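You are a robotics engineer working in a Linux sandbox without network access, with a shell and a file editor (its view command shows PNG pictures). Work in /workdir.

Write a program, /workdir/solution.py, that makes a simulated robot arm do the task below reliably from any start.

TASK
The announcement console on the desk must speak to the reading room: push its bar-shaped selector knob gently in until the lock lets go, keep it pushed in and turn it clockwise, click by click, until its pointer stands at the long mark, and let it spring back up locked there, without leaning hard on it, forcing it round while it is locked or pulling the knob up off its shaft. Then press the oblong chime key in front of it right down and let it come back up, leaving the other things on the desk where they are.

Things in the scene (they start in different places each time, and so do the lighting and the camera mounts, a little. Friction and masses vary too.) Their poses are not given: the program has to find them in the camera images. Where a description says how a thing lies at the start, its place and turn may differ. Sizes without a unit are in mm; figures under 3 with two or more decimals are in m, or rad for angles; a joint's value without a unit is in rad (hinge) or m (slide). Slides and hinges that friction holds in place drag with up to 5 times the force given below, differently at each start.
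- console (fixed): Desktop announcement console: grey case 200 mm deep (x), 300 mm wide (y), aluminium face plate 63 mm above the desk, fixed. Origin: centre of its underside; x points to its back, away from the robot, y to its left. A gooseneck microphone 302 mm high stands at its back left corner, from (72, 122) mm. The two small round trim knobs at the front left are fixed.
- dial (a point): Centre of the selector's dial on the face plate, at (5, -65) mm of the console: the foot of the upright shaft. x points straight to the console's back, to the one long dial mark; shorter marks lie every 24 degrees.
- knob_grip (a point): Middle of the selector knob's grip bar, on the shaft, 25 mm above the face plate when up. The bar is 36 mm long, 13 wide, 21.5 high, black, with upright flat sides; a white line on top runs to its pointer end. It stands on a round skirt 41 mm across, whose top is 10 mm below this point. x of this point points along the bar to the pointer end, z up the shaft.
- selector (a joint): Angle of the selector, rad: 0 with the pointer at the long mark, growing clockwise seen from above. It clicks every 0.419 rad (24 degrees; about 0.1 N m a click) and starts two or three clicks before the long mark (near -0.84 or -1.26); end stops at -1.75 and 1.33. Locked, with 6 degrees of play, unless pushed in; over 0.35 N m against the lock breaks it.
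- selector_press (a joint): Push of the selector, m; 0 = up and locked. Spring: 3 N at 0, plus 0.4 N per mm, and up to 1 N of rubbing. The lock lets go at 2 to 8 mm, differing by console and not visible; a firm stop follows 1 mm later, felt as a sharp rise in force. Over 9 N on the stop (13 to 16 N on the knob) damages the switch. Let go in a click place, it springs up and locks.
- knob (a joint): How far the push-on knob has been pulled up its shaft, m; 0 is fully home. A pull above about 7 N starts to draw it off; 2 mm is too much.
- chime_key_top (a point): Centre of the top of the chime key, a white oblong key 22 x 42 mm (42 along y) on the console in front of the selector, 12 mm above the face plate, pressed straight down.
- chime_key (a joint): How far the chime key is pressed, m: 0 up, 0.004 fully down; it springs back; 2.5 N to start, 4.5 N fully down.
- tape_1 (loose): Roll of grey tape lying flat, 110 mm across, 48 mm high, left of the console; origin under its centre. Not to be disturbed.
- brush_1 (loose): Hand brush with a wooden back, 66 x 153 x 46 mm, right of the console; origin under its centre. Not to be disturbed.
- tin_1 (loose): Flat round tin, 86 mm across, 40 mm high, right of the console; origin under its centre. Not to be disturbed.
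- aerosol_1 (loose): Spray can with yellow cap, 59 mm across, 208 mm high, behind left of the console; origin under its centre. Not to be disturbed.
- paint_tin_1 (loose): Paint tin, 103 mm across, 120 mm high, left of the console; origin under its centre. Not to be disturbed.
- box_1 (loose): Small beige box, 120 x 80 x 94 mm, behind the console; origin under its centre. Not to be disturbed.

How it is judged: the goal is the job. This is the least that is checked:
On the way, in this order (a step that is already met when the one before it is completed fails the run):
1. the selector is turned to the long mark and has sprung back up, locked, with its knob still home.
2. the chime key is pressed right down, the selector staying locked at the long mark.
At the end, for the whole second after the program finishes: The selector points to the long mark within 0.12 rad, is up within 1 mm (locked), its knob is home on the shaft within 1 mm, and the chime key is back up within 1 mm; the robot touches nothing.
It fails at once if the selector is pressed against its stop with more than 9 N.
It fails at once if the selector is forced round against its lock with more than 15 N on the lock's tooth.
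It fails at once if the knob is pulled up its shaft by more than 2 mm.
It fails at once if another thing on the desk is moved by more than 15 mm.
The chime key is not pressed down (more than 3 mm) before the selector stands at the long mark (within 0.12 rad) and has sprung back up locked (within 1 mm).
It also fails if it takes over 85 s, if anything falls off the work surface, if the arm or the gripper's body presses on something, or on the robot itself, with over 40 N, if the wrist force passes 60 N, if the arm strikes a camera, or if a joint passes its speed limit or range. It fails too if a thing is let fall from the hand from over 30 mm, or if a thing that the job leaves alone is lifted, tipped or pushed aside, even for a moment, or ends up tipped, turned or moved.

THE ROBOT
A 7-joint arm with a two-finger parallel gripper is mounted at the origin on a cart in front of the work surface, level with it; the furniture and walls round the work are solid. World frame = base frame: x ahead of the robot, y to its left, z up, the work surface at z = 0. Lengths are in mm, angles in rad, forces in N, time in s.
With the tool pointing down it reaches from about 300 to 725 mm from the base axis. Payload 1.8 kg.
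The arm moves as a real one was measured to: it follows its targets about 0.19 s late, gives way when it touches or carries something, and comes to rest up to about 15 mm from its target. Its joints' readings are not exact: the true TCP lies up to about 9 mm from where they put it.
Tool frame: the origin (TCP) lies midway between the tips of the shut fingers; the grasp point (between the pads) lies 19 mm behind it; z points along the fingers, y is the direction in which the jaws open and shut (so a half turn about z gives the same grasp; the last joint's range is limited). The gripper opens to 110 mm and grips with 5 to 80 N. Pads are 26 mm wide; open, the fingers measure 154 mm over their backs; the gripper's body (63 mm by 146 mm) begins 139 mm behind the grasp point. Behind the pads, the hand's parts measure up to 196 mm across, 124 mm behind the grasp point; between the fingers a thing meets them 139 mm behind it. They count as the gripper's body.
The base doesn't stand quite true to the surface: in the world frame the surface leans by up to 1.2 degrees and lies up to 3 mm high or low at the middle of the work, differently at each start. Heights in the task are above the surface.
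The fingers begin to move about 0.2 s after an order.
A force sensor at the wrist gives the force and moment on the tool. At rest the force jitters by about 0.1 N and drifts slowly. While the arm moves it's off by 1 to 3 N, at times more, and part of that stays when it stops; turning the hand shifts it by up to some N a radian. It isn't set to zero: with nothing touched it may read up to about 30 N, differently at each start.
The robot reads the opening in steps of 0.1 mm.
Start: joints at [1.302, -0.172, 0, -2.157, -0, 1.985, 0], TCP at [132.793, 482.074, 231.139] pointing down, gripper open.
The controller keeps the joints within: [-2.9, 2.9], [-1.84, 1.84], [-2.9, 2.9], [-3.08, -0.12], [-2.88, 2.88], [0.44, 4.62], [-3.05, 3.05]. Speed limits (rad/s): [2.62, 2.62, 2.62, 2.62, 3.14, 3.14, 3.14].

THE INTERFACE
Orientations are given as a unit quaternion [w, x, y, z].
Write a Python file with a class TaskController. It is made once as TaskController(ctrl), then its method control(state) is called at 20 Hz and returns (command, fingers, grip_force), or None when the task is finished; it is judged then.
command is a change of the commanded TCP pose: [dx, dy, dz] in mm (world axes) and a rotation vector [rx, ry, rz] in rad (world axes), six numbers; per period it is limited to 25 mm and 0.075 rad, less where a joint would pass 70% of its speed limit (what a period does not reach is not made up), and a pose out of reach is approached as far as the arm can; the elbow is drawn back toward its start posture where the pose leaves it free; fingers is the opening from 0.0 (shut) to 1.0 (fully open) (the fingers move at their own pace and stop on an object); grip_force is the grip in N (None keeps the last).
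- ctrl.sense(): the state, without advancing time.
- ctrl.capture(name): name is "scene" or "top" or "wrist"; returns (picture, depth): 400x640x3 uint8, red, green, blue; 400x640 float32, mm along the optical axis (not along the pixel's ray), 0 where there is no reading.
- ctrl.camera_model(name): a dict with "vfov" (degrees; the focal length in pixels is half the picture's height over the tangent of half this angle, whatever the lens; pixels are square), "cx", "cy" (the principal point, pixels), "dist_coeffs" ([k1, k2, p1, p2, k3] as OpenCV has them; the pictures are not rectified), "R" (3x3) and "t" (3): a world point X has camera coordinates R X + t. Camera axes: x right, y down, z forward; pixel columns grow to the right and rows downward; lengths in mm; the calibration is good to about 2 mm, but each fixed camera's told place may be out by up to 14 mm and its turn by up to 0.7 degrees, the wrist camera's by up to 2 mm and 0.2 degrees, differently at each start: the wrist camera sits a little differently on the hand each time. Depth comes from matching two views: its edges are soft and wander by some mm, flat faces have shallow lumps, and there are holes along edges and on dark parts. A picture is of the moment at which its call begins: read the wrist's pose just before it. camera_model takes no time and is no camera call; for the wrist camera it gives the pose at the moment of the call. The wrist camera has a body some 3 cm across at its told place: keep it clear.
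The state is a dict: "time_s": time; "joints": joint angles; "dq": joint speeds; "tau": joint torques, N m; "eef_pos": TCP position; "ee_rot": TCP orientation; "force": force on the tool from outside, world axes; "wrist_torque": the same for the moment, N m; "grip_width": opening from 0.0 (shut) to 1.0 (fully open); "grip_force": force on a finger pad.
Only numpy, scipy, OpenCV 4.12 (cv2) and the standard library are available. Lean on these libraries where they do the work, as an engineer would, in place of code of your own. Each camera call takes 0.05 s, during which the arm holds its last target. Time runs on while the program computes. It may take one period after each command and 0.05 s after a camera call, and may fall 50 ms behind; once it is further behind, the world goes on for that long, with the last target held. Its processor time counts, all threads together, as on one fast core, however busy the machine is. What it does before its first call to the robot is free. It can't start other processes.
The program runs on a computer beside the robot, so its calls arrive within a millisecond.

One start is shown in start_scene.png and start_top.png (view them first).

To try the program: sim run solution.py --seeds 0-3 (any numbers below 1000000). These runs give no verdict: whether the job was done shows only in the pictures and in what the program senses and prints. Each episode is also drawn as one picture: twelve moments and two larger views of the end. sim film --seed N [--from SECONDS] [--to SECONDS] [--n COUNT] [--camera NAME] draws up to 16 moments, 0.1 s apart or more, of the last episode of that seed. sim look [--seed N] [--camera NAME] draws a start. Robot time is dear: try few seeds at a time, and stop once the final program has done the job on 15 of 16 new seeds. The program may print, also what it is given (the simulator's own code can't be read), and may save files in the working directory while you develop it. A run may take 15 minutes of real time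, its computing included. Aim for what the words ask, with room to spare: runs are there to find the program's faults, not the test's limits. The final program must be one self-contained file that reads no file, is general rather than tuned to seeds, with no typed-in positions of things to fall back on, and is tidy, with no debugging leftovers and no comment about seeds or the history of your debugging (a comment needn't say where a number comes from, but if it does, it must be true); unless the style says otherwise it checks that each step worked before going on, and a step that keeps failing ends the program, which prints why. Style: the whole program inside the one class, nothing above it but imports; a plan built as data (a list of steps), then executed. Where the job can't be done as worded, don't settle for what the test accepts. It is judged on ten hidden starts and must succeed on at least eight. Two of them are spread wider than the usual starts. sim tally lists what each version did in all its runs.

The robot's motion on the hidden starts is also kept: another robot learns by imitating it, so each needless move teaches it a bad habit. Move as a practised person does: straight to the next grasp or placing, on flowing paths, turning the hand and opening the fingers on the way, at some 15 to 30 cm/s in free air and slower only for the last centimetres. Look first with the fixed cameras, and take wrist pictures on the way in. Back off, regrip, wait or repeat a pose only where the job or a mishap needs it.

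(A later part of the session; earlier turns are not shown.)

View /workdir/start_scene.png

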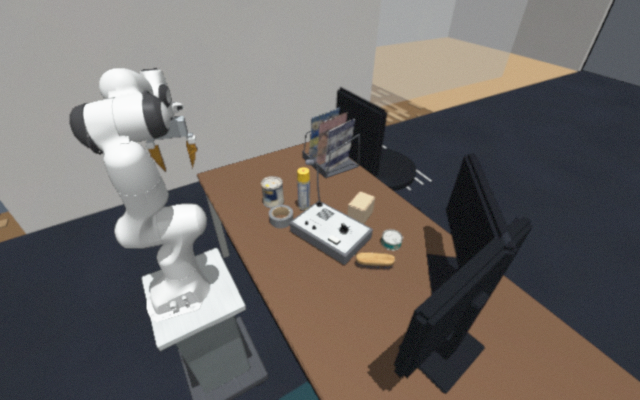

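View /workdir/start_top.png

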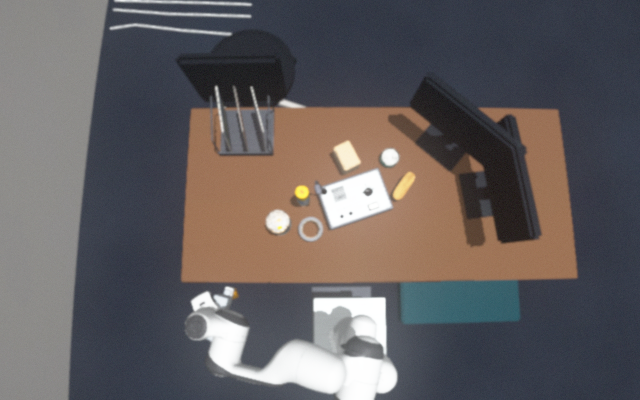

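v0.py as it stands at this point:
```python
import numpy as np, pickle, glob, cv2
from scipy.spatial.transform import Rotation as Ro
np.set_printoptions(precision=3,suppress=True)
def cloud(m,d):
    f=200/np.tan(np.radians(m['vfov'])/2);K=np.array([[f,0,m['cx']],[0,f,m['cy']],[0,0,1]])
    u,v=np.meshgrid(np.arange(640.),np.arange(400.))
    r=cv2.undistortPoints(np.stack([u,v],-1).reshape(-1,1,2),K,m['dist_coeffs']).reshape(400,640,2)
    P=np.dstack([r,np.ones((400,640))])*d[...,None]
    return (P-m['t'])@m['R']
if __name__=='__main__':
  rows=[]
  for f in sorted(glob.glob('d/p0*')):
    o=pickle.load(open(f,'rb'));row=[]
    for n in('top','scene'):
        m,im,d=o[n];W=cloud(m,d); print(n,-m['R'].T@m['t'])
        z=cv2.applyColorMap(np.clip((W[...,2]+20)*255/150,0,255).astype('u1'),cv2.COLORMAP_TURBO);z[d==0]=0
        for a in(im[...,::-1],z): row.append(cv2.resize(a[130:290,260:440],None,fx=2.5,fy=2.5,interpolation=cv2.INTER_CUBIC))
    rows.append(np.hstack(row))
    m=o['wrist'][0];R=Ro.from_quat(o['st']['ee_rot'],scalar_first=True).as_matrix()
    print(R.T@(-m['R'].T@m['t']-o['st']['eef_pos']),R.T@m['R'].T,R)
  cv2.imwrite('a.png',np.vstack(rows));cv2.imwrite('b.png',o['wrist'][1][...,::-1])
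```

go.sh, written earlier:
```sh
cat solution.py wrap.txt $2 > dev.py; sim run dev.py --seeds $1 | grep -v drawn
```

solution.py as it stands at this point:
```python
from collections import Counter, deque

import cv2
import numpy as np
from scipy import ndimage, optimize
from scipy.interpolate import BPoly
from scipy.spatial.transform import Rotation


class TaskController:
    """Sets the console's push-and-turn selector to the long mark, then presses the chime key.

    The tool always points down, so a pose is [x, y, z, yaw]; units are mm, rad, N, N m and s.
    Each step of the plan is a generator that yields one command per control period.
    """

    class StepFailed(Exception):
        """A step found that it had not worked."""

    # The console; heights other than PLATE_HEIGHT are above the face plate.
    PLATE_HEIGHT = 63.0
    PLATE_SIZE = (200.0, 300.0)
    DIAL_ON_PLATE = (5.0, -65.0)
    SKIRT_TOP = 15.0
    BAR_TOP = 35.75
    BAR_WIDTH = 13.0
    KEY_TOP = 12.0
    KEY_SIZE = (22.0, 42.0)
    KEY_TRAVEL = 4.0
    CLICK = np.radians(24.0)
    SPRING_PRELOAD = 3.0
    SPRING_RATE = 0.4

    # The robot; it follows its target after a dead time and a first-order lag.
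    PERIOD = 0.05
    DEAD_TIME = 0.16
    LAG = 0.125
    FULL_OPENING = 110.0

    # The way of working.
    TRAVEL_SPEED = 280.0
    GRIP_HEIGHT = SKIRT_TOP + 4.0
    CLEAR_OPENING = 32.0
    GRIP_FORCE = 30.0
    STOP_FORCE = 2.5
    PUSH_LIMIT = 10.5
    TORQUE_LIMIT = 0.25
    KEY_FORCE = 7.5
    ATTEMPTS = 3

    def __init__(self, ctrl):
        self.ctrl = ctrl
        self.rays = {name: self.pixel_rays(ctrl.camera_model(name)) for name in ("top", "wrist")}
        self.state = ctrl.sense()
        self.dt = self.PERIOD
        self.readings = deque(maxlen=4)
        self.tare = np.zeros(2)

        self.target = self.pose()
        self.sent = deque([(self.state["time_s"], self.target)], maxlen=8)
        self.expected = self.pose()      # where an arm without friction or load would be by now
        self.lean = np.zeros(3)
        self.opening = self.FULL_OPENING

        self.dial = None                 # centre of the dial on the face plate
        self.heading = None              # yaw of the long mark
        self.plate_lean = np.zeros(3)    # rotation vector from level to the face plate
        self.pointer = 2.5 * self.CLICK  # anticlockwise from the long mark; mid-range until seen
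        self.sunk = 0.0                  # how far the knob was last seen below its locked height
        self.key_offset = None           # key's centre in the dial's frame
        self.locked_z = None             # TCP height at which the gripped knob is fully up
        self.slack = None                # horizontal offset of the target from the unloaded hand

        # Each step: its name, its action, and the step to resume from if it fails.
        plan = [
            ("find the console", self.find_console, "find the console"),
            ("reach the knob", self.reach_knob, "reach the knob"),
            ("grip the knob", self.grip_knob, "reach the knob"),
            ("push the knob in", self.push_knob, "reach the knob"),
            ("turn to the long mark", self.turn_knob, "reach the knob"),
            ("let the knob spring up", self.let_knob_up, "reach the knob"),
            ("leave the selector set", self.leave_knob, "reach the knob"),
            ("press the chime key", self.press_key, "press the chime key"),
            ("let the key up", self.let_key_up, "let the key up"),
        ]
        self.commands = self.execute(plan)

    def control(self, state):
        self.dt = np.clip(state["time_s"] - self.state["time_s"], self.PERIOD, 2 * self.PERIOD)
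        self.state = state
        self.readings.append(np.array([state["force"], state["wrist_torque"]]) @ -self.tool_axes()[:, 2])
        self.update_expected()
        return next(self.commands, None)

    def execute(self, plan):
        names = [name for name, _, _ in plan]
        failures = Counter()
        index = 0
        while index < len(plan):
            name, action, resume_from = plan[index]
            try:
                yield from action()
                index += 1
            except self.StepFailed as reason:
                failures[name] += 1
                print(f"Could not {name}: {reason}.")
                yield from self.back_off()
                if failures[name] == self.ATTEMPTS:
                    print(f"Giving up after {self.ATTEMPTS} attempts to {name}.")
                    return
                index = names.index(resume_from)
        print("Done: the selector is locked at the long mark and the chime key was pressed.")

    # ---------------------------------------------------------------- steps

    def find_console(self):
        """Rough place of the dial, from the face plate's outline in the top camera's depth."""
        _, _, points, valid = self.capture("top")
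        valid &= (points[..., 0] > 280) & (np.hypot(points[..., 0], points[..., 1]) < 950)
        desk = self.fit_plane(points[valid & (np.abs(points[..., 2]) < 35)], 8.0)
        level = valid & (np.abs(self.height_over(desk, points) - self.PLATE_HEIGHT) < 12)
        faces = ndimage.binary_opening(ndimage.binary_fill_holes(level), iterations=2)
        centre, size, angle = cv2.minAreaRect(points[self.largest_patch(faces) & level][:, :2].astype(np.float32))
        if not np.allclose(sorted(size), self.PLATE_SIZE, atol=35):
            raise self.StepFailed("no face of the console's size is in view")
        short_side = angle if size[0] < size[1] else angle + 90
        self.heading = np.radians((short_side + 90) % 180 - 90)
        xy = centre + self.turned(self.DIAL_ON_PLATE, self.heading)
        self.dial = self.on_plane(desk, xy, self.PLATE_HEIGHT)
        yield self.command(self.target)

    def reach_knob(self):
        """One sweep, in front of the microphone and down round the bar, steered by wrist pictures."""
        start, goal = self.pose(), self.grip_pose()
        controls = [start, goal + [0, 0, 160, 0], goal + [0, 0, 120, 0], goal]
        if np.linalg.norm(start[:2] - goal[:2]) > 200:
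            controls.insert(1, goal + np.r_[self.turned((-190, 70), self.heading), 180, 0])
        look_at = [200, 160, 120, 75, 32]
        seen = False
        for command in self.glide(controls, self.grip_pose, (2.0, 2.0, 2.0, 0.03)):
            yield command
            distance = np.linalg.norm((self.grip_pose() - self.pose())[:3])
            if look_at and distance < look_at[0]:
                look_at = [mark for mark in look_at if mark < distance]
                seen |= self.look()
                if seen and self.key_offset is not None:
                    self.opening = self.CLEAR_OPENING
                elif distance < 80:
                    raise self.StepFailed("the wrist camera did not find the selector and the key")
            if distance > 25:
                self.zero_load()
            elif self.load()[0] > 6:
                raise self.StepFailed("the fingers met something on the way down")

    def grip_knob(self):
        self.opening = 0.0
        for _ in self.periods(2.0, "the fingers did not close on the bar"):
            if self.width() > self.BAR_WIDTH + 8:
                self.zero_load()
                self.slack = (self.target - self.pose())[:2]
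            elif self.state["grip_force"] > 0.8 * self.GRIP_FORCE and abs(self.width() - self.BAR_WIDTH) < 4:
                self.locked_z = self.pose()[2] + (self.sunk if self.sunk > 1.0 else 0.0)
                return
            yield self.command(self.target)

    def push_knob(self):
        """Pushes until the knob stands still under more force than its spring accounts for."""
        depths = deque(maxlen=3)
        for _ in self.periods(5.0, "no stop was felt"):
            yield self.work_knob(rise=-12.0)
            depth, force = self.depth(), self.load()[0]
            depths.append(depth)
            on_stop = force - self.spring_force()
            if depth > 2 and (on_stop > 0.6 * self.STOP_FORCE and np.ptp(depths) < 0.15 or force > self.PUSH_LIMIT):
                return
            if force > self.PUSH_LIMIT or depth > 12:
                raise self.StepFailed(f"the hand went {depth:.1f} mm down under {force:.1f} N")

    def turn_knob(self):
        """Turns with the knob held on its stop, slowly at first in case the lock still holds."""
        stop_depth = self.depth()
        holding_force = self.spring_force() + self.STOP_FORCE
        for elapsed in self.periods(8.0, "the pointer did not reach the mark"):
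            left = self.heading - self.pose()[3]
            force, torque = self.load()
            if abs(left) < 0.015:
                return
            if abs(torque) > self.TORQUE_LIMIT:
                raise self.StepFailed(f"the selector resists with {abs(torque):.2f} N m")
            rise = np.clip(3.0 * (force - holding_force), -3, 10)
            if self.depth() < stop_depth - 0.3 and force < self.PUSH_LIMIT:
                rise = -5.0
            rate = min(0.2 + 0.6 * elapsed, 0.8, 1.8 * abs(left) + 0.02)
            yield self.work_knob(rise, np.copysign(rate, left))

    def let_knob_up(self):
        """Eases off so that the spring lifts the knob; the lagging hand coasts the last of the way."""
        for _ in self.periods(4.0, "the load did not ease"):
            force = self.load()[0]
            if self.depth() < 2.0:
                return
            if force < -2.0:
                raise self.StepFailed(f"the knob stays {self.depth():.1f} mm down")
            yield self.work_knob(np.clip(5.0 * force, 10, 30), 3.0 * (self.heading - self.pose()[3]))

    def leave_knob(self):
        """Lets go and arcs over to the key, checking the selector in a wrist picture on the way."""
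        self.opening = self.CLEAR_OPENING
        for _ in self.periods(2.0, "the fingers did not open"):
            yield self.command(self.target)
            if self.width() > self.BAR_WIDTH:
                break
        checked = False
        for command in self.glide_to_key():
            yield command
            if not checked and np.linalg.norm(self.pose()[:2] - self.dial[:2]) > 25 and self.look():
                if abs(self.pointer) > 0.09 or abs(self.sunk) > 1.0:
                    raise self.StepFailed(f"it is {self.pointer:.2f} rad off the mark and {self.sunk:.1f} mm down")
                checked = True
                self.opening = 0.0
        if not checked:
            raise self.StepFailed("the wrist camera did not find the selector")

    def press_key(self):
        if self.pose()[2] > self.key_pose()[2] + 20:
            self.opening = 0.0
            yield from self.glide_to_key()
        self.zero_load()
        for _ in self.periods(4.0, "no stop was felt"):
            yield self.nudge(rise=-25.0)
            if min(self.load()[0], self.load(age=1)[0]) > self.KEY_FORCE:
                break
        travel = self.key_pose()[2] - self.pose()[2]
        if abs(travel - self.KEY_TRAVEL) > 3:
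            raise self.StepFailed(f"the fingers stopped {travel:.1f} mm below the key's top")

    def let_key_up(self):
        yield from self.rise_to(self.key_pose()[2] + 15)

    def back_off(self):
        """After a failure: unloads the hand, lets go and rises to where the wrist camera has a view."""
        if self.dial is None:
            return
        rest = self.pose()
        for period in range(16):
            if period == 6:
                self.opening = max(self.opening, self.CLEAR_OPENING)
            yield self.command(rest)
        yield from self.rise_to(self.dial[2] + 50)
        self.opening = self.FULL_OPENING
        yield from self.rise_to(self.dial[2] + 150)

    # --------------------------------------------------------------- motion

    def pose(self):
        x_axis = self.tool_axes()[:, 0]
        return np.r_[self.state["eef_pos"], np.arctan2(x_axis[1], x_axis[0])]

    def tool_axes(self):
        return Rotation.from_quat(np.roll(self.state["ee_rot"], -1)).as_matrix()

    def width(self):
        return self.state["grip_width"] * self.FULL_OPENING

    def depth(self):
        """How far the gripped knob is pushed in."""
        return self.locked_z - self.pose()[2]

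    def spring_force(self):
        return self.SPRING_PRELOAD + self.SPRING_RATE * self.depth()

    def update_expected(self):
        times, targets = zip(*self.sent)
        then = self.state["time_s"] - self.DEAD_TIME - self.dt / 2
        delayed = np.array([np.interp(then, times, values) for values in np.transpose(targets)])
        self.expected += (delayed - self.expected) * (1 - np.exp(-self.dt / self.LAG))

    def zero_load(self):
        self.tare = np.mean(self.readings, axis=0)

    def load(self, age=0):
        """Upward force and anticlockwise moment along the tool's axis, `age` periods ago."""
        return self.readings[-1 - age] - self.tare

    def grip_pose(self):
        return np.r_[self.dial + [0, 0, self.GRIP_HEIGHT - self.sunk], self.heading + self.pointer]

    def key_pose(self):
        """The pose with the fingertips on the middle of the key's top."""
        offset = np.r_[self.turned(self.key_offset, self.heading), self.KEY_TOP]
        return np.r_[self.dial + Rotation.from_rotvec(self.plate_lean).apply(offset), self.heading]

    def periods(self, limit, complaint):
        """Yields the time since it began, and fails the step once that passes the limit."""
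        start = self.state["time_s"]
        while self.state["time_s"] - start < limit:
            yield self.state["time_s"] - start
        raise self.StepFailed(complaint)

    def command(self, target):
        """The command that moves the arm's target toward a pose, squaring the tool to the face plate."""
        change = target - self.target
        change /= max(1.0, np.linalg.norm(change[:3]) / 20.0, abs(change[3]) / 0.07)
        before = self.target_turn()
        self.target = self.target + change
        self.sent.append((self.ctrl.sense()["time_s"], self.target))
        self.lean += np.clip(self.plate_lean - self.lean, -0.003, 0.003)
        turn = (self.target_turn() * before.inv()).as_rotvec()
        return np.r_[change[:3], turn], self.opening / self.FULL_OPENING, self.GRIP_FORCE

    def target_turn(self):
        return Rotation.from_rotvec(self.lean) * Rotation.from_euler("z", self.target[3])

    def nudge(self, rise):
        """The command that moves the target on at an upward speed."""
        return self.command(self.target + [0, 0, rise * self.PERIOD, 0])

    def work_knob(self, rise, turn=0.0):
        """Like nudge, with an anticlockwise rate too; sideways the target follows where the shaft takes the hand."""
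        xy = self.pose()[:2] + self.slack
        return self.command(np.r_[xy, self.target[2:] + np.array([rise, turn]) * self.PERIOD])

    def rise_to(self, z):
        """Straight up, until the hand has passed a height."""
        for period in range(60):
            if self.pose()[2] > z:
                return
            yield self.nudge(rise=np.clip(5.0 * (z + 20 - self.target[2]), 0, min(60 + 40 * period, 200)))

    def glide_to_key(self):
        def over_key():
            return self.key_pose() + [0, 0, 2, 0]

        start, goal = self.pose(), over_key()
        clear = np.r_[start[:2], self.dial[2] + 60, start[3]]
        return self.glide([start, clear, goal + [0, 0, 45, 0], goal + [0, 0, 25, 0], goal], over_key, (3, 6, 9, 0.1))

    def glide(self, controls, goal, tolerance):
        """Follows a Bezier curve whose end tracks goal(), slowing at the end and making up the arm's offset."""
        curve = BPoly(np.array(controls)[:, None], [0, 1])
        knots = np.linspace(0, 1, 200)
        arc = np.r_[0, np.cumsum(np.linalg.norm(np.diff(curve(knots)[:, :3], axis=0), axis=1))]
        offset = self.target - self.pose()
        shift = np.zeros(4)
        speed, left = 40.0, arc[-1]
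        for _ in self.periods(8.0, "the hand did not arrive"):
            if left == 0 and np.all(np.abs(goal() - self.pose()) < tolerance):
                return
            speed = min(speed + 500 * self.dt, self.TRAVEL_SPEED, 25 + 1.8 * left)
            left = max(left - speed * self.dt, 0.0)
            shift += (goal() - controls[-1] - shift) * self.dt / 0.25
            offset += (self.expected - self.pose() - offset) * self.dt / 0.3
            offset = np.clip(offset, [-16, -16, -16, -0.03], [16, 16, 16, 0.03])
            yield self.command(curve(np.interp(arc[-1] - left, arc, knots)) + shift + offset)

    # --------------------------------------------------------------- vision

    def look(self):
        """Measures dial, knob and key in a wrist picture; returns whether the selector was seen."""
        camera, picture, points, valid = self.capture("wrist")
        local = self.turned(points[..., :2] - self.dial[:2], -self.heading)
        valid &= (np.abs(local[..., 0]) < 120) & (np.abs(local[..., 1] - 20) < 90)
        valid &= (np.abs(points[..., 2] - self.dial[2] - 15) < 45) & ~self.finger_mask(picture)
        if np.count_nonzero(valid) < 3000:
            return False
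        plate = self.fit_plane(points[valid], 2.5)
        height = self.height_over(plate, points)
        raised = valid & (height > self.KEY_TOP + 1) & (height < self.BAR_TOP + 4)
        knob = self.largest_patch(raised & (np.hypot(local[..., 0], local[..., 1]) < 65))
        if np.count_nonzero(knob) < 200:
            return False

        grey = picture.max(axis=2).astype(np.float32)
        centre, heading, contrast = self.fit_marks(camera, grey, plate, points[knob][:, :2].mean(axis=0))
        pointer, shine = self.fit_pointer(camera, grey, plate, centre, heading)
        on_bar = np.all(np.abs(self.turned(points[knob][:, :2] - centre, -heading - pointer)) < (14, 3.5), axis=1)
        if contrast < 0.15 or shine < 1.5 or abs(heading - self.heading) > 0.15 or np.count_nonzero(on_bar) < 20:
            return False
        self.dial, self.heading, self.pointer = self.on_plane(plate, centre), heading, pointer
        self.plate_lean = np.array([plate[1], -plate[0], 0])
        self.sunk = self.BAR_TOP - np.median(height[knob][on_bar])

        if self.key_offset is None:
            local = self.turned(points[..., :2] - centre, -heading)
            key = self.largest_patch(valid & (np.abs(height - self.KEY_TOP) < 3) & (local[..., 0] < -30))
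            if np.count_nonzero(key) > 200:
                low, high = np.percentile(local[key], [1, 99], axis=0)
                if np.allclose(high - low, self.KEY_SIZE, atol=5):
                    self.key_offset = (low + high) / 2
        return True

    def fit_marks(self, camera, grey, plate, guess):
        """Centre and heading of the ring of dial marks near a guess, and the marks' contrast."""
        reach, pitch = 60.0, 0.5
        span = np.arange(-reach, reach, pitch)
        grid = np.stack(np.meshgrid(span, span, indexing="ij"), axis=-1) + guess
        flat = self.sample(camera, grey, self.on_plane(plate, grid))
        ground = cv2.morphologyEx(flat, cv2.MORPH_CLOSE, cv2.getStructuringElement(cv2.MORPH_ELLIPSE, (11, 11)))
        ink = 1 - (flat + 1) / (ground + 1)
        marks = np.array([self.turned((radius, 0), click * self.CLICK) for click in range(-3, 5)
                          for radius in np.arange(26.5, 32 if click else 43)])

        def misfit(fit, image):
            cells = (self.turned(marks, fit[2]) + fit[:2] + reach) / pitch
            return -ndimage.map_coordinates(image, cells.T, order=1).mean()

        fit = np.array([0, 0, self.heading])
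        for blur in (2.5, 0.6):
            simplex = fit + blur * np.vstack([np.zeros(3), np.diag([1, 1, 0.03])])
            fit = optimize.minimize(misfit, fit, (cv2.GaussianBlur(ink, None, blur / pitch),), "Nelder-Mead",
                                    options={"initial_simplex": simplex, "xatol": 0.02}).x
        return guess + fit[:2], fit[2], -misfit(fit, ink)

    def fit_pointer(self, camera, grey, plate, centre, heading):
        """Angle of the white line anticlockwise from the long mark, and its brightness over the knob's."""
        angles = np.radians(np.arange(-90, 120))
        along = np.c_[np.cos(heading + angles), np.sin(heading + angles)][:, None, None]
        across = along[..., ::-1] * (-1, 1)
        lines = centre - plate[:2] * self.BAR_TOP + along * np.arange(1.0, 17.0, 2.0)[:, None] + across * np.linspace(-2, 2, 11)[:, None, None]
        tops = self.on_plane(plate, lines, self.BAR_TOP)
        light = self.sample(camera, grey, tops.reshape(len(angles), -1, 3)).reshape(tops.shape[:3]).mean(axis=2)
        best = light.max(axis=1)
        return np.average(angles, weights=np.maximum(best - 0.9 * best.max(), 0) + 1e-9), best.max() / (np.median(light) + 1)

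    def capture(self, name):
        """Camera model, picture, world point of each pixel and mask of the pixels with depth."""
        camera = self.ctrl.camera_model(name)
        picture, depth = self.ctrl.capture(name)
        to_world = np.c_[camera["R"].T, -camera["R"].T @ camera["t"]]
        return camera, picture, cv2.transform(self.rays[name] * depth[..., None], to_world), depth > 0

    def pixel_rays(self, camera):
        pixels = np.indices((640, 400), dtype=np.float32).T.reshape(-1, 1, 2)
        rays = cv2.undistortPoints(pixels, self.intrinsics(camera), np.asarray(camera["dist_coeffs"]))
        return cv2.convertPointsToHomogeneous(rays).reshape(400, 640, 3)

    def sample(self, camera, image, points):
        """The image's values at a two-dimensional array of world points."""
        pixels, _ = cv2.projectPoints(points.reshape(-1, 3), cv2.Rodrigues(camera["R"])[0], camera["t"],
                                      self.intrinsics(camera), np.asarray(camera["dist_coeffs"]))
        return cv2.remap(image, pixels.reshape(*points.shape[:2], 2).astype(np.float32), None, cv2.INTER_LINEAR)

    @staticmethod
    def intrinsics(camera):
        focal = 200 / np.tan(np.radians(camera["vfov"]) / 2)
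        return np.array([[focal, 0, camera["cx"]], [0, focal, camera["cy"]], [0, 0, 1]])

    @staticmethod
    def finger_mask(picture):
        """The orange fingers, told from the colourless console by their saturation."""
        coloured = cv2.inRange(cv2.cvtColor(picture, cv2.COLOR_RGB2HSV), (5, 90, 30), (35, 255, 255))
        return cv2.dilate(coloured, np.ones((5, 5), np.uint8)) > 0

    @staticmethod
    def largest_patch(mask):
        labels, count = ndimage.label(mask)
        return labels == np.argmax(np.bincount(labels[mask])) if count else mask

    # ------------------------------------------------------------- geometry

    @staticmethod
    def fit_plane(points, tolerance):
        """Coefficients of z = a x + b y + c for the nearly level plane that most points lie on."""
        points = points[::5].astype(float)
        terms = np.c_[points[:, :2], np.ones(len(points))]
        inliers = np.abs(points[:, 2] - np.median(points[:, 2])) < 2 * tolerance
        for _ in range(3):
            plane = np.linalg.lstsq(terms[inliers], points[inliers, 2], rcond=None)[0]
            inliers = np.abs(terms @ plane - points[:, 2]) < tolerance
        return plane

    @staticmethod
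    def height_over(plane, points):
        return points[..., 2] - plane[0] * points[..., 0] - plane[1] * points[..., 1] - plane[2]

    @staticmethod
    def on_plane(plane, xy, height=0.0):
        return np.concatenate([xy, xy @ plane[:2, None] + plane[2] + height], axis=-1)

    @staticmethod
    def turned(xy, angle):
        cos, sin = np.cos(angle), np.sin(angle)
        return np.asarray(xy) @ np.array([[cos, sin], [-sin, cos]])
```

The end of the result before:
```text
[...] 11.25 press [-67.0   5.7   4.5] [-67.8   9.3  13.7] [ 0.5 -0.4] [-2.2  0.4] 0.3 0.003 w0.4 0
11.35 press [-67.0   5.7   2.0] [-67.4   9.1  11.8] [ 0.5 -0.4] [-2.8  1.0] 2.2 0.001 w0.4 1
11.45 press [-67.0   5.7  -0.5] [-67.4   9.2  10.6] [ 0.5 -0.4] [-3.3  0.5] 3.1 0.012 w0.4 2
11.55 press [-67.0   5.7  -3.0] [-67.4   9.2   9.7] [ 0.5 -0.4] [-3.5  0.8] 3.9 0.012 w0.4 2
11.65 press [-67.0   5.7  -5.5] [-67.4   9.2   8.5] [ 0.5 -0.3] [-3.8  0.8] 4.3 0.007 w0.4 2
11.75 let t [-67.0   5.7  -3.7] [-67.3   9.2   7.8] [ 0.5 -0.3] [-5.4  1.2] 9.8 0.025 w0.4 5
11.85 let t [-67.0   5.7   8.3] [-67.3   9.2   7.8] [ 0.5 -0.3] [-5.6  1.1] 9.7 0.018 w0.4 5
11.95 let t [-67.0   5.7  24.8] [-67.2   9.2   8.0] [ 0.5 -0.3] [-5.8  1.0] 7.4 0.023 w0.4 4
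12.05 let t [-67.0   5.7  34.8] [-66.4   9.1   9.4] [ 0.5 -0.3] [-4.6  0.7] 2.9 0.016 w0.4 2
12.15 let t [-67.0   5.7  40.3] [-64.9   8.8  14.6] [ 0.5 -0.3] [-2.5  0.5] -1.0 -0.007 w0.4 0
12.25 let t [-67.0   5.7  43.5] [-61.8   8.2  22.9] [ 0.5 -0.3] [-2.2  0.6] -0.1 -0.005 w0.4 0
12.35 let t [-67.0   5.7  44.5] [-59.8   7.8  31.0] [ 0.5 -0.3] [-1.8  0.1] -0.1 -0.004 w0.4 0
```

```bash
cd /workdir; cat ed.py - > e2.py <<'E'
rep('''        self.readings.append(np.array([state["force"], state["wrist_torque"]]) @ -self.tool_axes()[:, 2])
''','''        up = -self.tool_axes()[:, 2]
        self.readings.append(np.r_[state["force"] @ up, state["wrist_torque"] @ up, state["force"][:2]])
''')
rep("self.tare = np.zeros(2)","self.tare = np.zeros(4)")
rep("force, torque = self.load()","force, torque = self.load()[:2]")
rep("Upward force and anticlockwise moment along the tool's axis, `age` periods ago.","[upward force, anticlockwise moment, x force, y force] on the tool, `age` periods ago.")
rep("yield self.work_knob(rise=-12.0)","yield self.work_knob(rise=-np.interp(self.depth(), [0.3, 1.2], [14.0, 6.5]))")
rep('self.periods(5.0, "no stop','self.periods(7.0, "no stop')
between('    def work_knob','        return self.command(np.r_[xy','''    def work_knob(self, rise, turn=0.0):
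        """Like nudge, with an anticlockwise rate too; sideways the hand gives way to the shaft."""
        side = self.load()[2:]
        excess = side - np.clip(side, -1.5, 1.5)
        self.slack = np.clip(self.slack + 3.0 * excess * self.PERIOD, -12, 12)
        xy = self.pose()[:2] + self.slack
''')
rep("horizontal offset of the target from the unloaded hand","horizontal offset of the target from the gripping hand")
rep("SKIRT_TOP + 4.0","SKIRT_TOP + 3.0")
rep("(2.0, 2.0, 2.0, 0.03)","(2.0, 2.0, 3.5, 0.03)")
between("        look_at = [200","            if distance > 25",'''        look_at, seen = 200, False
        for command in self.glide(controls, self.grip_pose, (2.0, 2.0, 3.5, 0.03)):
            yield command
            distance = np.linalg.norm((self.grip_pose() - self.pose())[:3])
            if distance < look_at:
                seen |= self.look()
                if seen and self.key_offset is not None:
                    self.opening = self.CLEAR_OPENING
                    look_at = max(mark for mark in (0, 32, 80) if mark <= distance)
                elif distance > 70:
                    look_at = distance - 25
                else:
                    raise self.StepFailed("the wrist camera did not find the selector and the key")
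''')
open('solution.py','w').write(s)
E
python3 e2.py; sed -i 's/np.zeros(2)/np.zeros(4)/' wrap.txt
cat > sm.py <<'E'
from v0 import *
import sys,os
np.set_printoptions(precision=1,suppress=True,linewidth=200,floatmode='fixed',sign=' ')
for f in sorted(glob.glob('d/r_*'),key=os.path.getmtime)[-int(sys.argv[1]):]:
    L=pickle.load(open(f,'rb'))['log'];S=lambda n:[l for l in L if l['step'].startswith(n)]
    try:
        g,p,t,u,v,k,r=S('grip'),S('push'),S('turn'),S('let the kn'),S('leave'),S('press'),S('reach')
        ld=lambda x:np.array([l['load'] for l in x]);dp=lambda x:np.array([l['lz']-l['pose'][2] for l in x])
        held=u+[l for l in v[:8] if l['st']['grip_force']>10];top=[l for l in r if l['pose'][2]-l['dial'][2]<40][0]
        print(f[4:-4],'T%.1f reach%.1f'%(L[-1]['st']['time_s'],g[0]['st']['time_s']),'hd%.0f'%np.degrees(g[0]['heading']),'top',(top['pose'][:3]-top['dial'])[:2],'grip',g[-1]['pose'][:3]-g[-1]['dial'],'stop%.1f min%.1f'%(dp(t)[0],dp(t).min()),'F%.1f onstop%.1f'%(ld(p+t)[:,0].max(),(ld(p+t)[:,0]-3-.4*dp(p+t)).max()),'M%.2f side%.1f'%(abs(ld(p+t+u)[:,1]).max(),np.hypot(*ld(p+t)[:,2:].T).max()),'minF%.1f'%ld(g+p+held)[:,0].min(),'key',(k[-1]['pose']-k[-1]['key'])[:3],'%.1f'%ld(k+S('let the key'))[:,0].max())
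    except Exception as e: print(f,e)
E
sh go.sh 2-7; python3 sm.py 6
```

```text
seed 2: ran (14.8 s)
  peaks (forces smoothed over 0.04 s; joint_speed as a share of its limit): {'wrist_N': 11.05, 'joint_speed': 0.28}
  printed:
    tag 150244
    look 2.45 False [519.7  -61.85  66.91] [-8.64 60.  ] sunk 0.00 None rel [-93.48  77.7  169.36]
    look 2.60 False [519.7  -61.85  66.91] [-8.64 60.  ] sunk 0.00 None rel [-65.02  49.66 157.79]
    look 2.75 True [516.48 -75.65  64.12] [-9.03 47.78] sunk 0.13 [-67.64   1.31] rel [-38.93  45.65 145.01]
    look 3.05 True [514.94 -73.66  63.06] [-8.98 48.08] sunk 0.29 [-67.64   1.31] rel [-4.81 17.72 91.15]
    look 3.40 True [513.9  -71.53  62.57] [-9.17 48.77] sunk 0.28 [-67.64   1.31] rel [ 0.72 -1.79 49.32]
    look 10.65 True [512.99 -70.81  63.  ] [-8.96  0.23] sunk 0.39 [-67.64   1.31] rel [-25.7    7.8   47.64]
    Done: the selector is locked at the long mark and the chime key was pressed.
seed 3: ran (14.75 s, 0.05 s of it while the program computed)
  peaks (forces smoothed over 0.04 s; joint_speed as a share of its limit): {'wrist_N': 10.09, 'joint_speed': 0.35}
  printed:
    tag 126167
    look 2.85 False [ 568.78 -139.14   68.02] [ 8.42 60.  ] sunk 0.00 None rel [-101.57   69.97  167.41]
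    look 3.00 True [ 575.3  -138.25   63.54] [ 8.92 47.81] sunk 0.32 [-67.38   0.57] rel [-79.26  45.4  162.91]
    look 3.45 True [ 573.69 -135.17   62.44] [ 9.07 48.63] sunk 0.28 [-67.38   0.57] rel [-9.21  3.16 87.74]
    look 3.75 True [ 573.72 -133.82   62.35] [ 9.1  47.95] sunk 0.19 [-67.38   0.57] rel [-3.05 -5.24 48.02]
    look 10.60 True [ 574.52 -133.72   62.67] [9.23 0.09] sunk 0.25 [-67.38   0.57] rel [-29.86  -8.97  47.92]
    Done: the selector is locked at the long mark and the chime key was pressed.
seed 4: ran (13.4 s, 0.05 s of it while the program computed)
  peaks (forces smoothed over 0.04 s; joint_speed as a share of its limit): {'wrist_N': 11.05, 'joint_speed': 0.28}
  printed:
    tag 143396
    look 2.10 False [482.63  81.03  57.87] [16.83 60.  ] sunk 0.00 None rel [-108.64   44.71  171.35]
    look 2.25 False [482.63  81.03  57.87] [16.83 60.  ] sunk 0.00 None rel [-71.9   24.14 160.22]
    look 2.40 True [501.64  70.43  70.3 ] [16.06 48.62] sunk 0.08 [-66.96   0.21] rel [-63.06  24.05 129.54]
    look 2.65 True [500.55  71.62  69.6 ] [16.56 47.6 ] sunk 0.24 [-66.96   0.21] rel [-31.03  15.25  82.88]
    look 3.00 True [499.67  72.52  68.94] [16.72 47.76] sunk 0.22 [-66.96   0.21] rel [-8.08 -0.88 48.18]
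    look 9.55 True [499.93  72.18  69.2 ] [16.56  0.52] sunk 0.16 [-66.96   0.21] rel [-30.03  -6.13  50.01]
    Done: the selector is locked at the long mark and the chime key was pressed.
seed 5: ran (21.6 s, 0.05 s of it while the program computed)
  peaks (forces smoothed over 0.04 s; joint_speed as a share of its limit): {'wrist_N': 10.47, 'joint_speed': 0.3}
  printed:
    tag 138472
    look 2.50 True [539.43 -65.96  63.86] [-27.    47.96] sunk 0.18 [-67.46   0.87] rel [-92.47  91.7  158.08]
    look 3.05 True [537.01 -63.82  61.3 ] [-26.85  48.21] sunk 0.11 [-67.46   0.87] rel [-10.99   9.76  89.68]
    look 3.45 True [536.68 -62.79  61.09] [-26.53  47.54] sunk 0.16 [-67.46   0.87] rel [-3.7   3.89 47.67]
    Could not turn to the long mark: the selector resists with 0.25 N m.
    look 10.15 True [536.75 -67.73  61.11] [-27.33  24.33] sunk 0.19 [-67.46   0.87] rel [  8.94   8.55 157.53]
    look 10.80 True [536.84 -65.46  61.19] [-26.67  23.26] sunk 0.22 [-67.46   0.87] rel [-5.98 -2.48 92.  ]
    look 11.25 True [536.57 -63.54  61.1 ] [-26.98  24.65] sunk 0.19 [-67.46   0.87] rel [-1.85 -4.37 47.78]
    look 17.50 True [536.49 -64.02  61.55] [-26.69  -0.48] sunk 0.21 [-67.46   0.87] rel [-20.4   15.88  48.18]
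    Done: the selector is locked at the long mark and the chime key was pressed.
seed 6: ran (31.55 s)
  peaks (forces smoothed over 0.04 s; joint_speed as a share of its limit): {'wrist_N': 10.78, 'joint_speed': 0.37}
  printed:
    tag 98275
    look 2.95 False [698.1  -81.65  64.88] [29.56 60.  ] sunk 0.00 None rel [-114.03   46.8   171.76]
    look 3.10 True [700.59 -86.8   68.43] [28.99 71.51] sunk 0.25 [-67.07   0.38] rel [-77.42  30.7  157.97]
    look 3.50 True [699.83 -85.1   68.36] [28.76 71.59] sunk 0.11 [-67.07   0.38] rel [-18.58   7.38  89.6 ]
    look 3.90 True [699.66 -83.79  68.34] [28.45 72.2 ] sunk 0.22 [-67.07   0.38] rel [-5.96  4.7  47.06]
    Could not turn to the long mark: the selector resists with 0.25 N m.
    look 11.50 True [700.75 -87.89  68.3 ] [28.76 34.83] sunk 6.87 [-67.07   0.38] rel [  3.99   7.5  158.97]
    look 12.15 True [700.91 -85.39  68.54] [28.88 34.53] sunk 6.62 [-67.07   0.38] rel [-3.24 -4.34 81.02]
    look 12.60 True [700.51 -84.    68.54] [28.63 35.42] sunk 6.91 [-67.07   0.38] rel [-2.42 -3.35 42.99]
    Could not turn to the long mark: the selector resists with 0.25 N m.
    look 19.75 True [700.57 -87.95  68.32] [28.89 -0.37] sunk 0.06 [-67.07   0.38] rel [  4.32   8.1  159.43]
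    look 20.35 True [700.72 -85.93  68.51] [28.86  0.51] sunk 0.27 [-67.07   0.38] rel [-2.59 -3.73 97.66]
    look 20.85 True [700.63 -84.54  68.62] [29.23  0.1 ] sunk 0.33 [-67.07   0.38] rel [-2.58 -3.22 48.29]
    look 27.25 True [700.51 -84.04  68.16] [29.12  0.15] sunk 0.13 [-67.07   0.38] rel [-25.5  -20.54  51.63]
    Done: the selector is locked at the long mark and the chime key was pressed.
seed 7: ran (15.5 s)
  peaks (forces smoothed over 0.04 s; joint_speed as a share of its limit): {'wrist_N': 9.87, 'joint_speed': 0.29}
  printed:
    tag 111875
    look 2.55 False [615.79 -29.19  57.53] [-8.03 60.  ] sunk 0.00 None rel [-103.1    74.67  169.15]
    look 2.70 True [612.29 -38.5   68.49] [-9.48 48.03] sunk 0.17 [-67.36   1.31] rel [-69.71  60.7  148.14]
    look 3.10 True [610.69 -36.95  66.85] [-9.39 47.84] sunk 0.32 [-67.36   1.31] rel [-9.09 12.03 92.07]
    look 3.50 True [610.55 -35.54  66.58] [-9.42 48.13] sunk 0.30 [-67.36   1.31] rel [ 0.51  2.82 49.56]
    look 11.30 True [611.64 -34.98  66.97] [-9.42 -0.02] sunk 0.28 [-67.36   1.31] rel [-29.43   6.88  48.  ]
    Done: the selector is locked at the long mark and the chime key was pressed.
6 run
126167 T13.4 reach4.5 hd9 top [ 0.5 -2.2] grip [  1.1   2.1  18.2] stop6.0 min6.0 F8.2 onstop2.8 M0.09 side2.8 minF-0.0 key [-0.7  0.5 -5.2] 9.7
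143396 T12.1 reach3.6 hd17 top [-4.3  0.2] grip [-0.6 -0.6 19.7] stop5.9 min5.9 F10.0 onstop4.6 M0.11 side4.6 minF-0.3 key [-1.7 -0.4 -3.1] 10.5
150244 T13.5 reach4.0 hd-9 top [ 0.0  0.5] grip [-0.2  0.1 20.0] stop7.9 min7.9 F10.9 onstop4.7 M0.12 side4.7 minF-0.1 key [-0.7 -0.1 -4.5] 10.0
138472 T20.3 reach4.1 hd-27 top [-2.0  2.3] grip [-0.5 -0.8 20.4] stop6.2 min-125.1 F10.1 onstop49.1 M0.37 side4.3 minF-0.1 key [-1.1  0.0 -3.2] 10.2
111875 T14.2 reach4.2 hd-9 top [ 1.8  3.1] grip [  0.9   4.0  18.6] stop8.0 min7.9 F9.8 onstop3.6 M0.09 side2.8 minF-0.1 key [-0.7  0.0 -5.5] 9.5
98275 T30.2 reach4.5 hd28 top [-2.0  4.3] grip [-0.7  0.1 20.3] stop8.3 min-128.2 F10.9 onstop49.7 M0.36 side5.0 minF-0.1 key [-1.0  0.2 -5.6] 8.9
```

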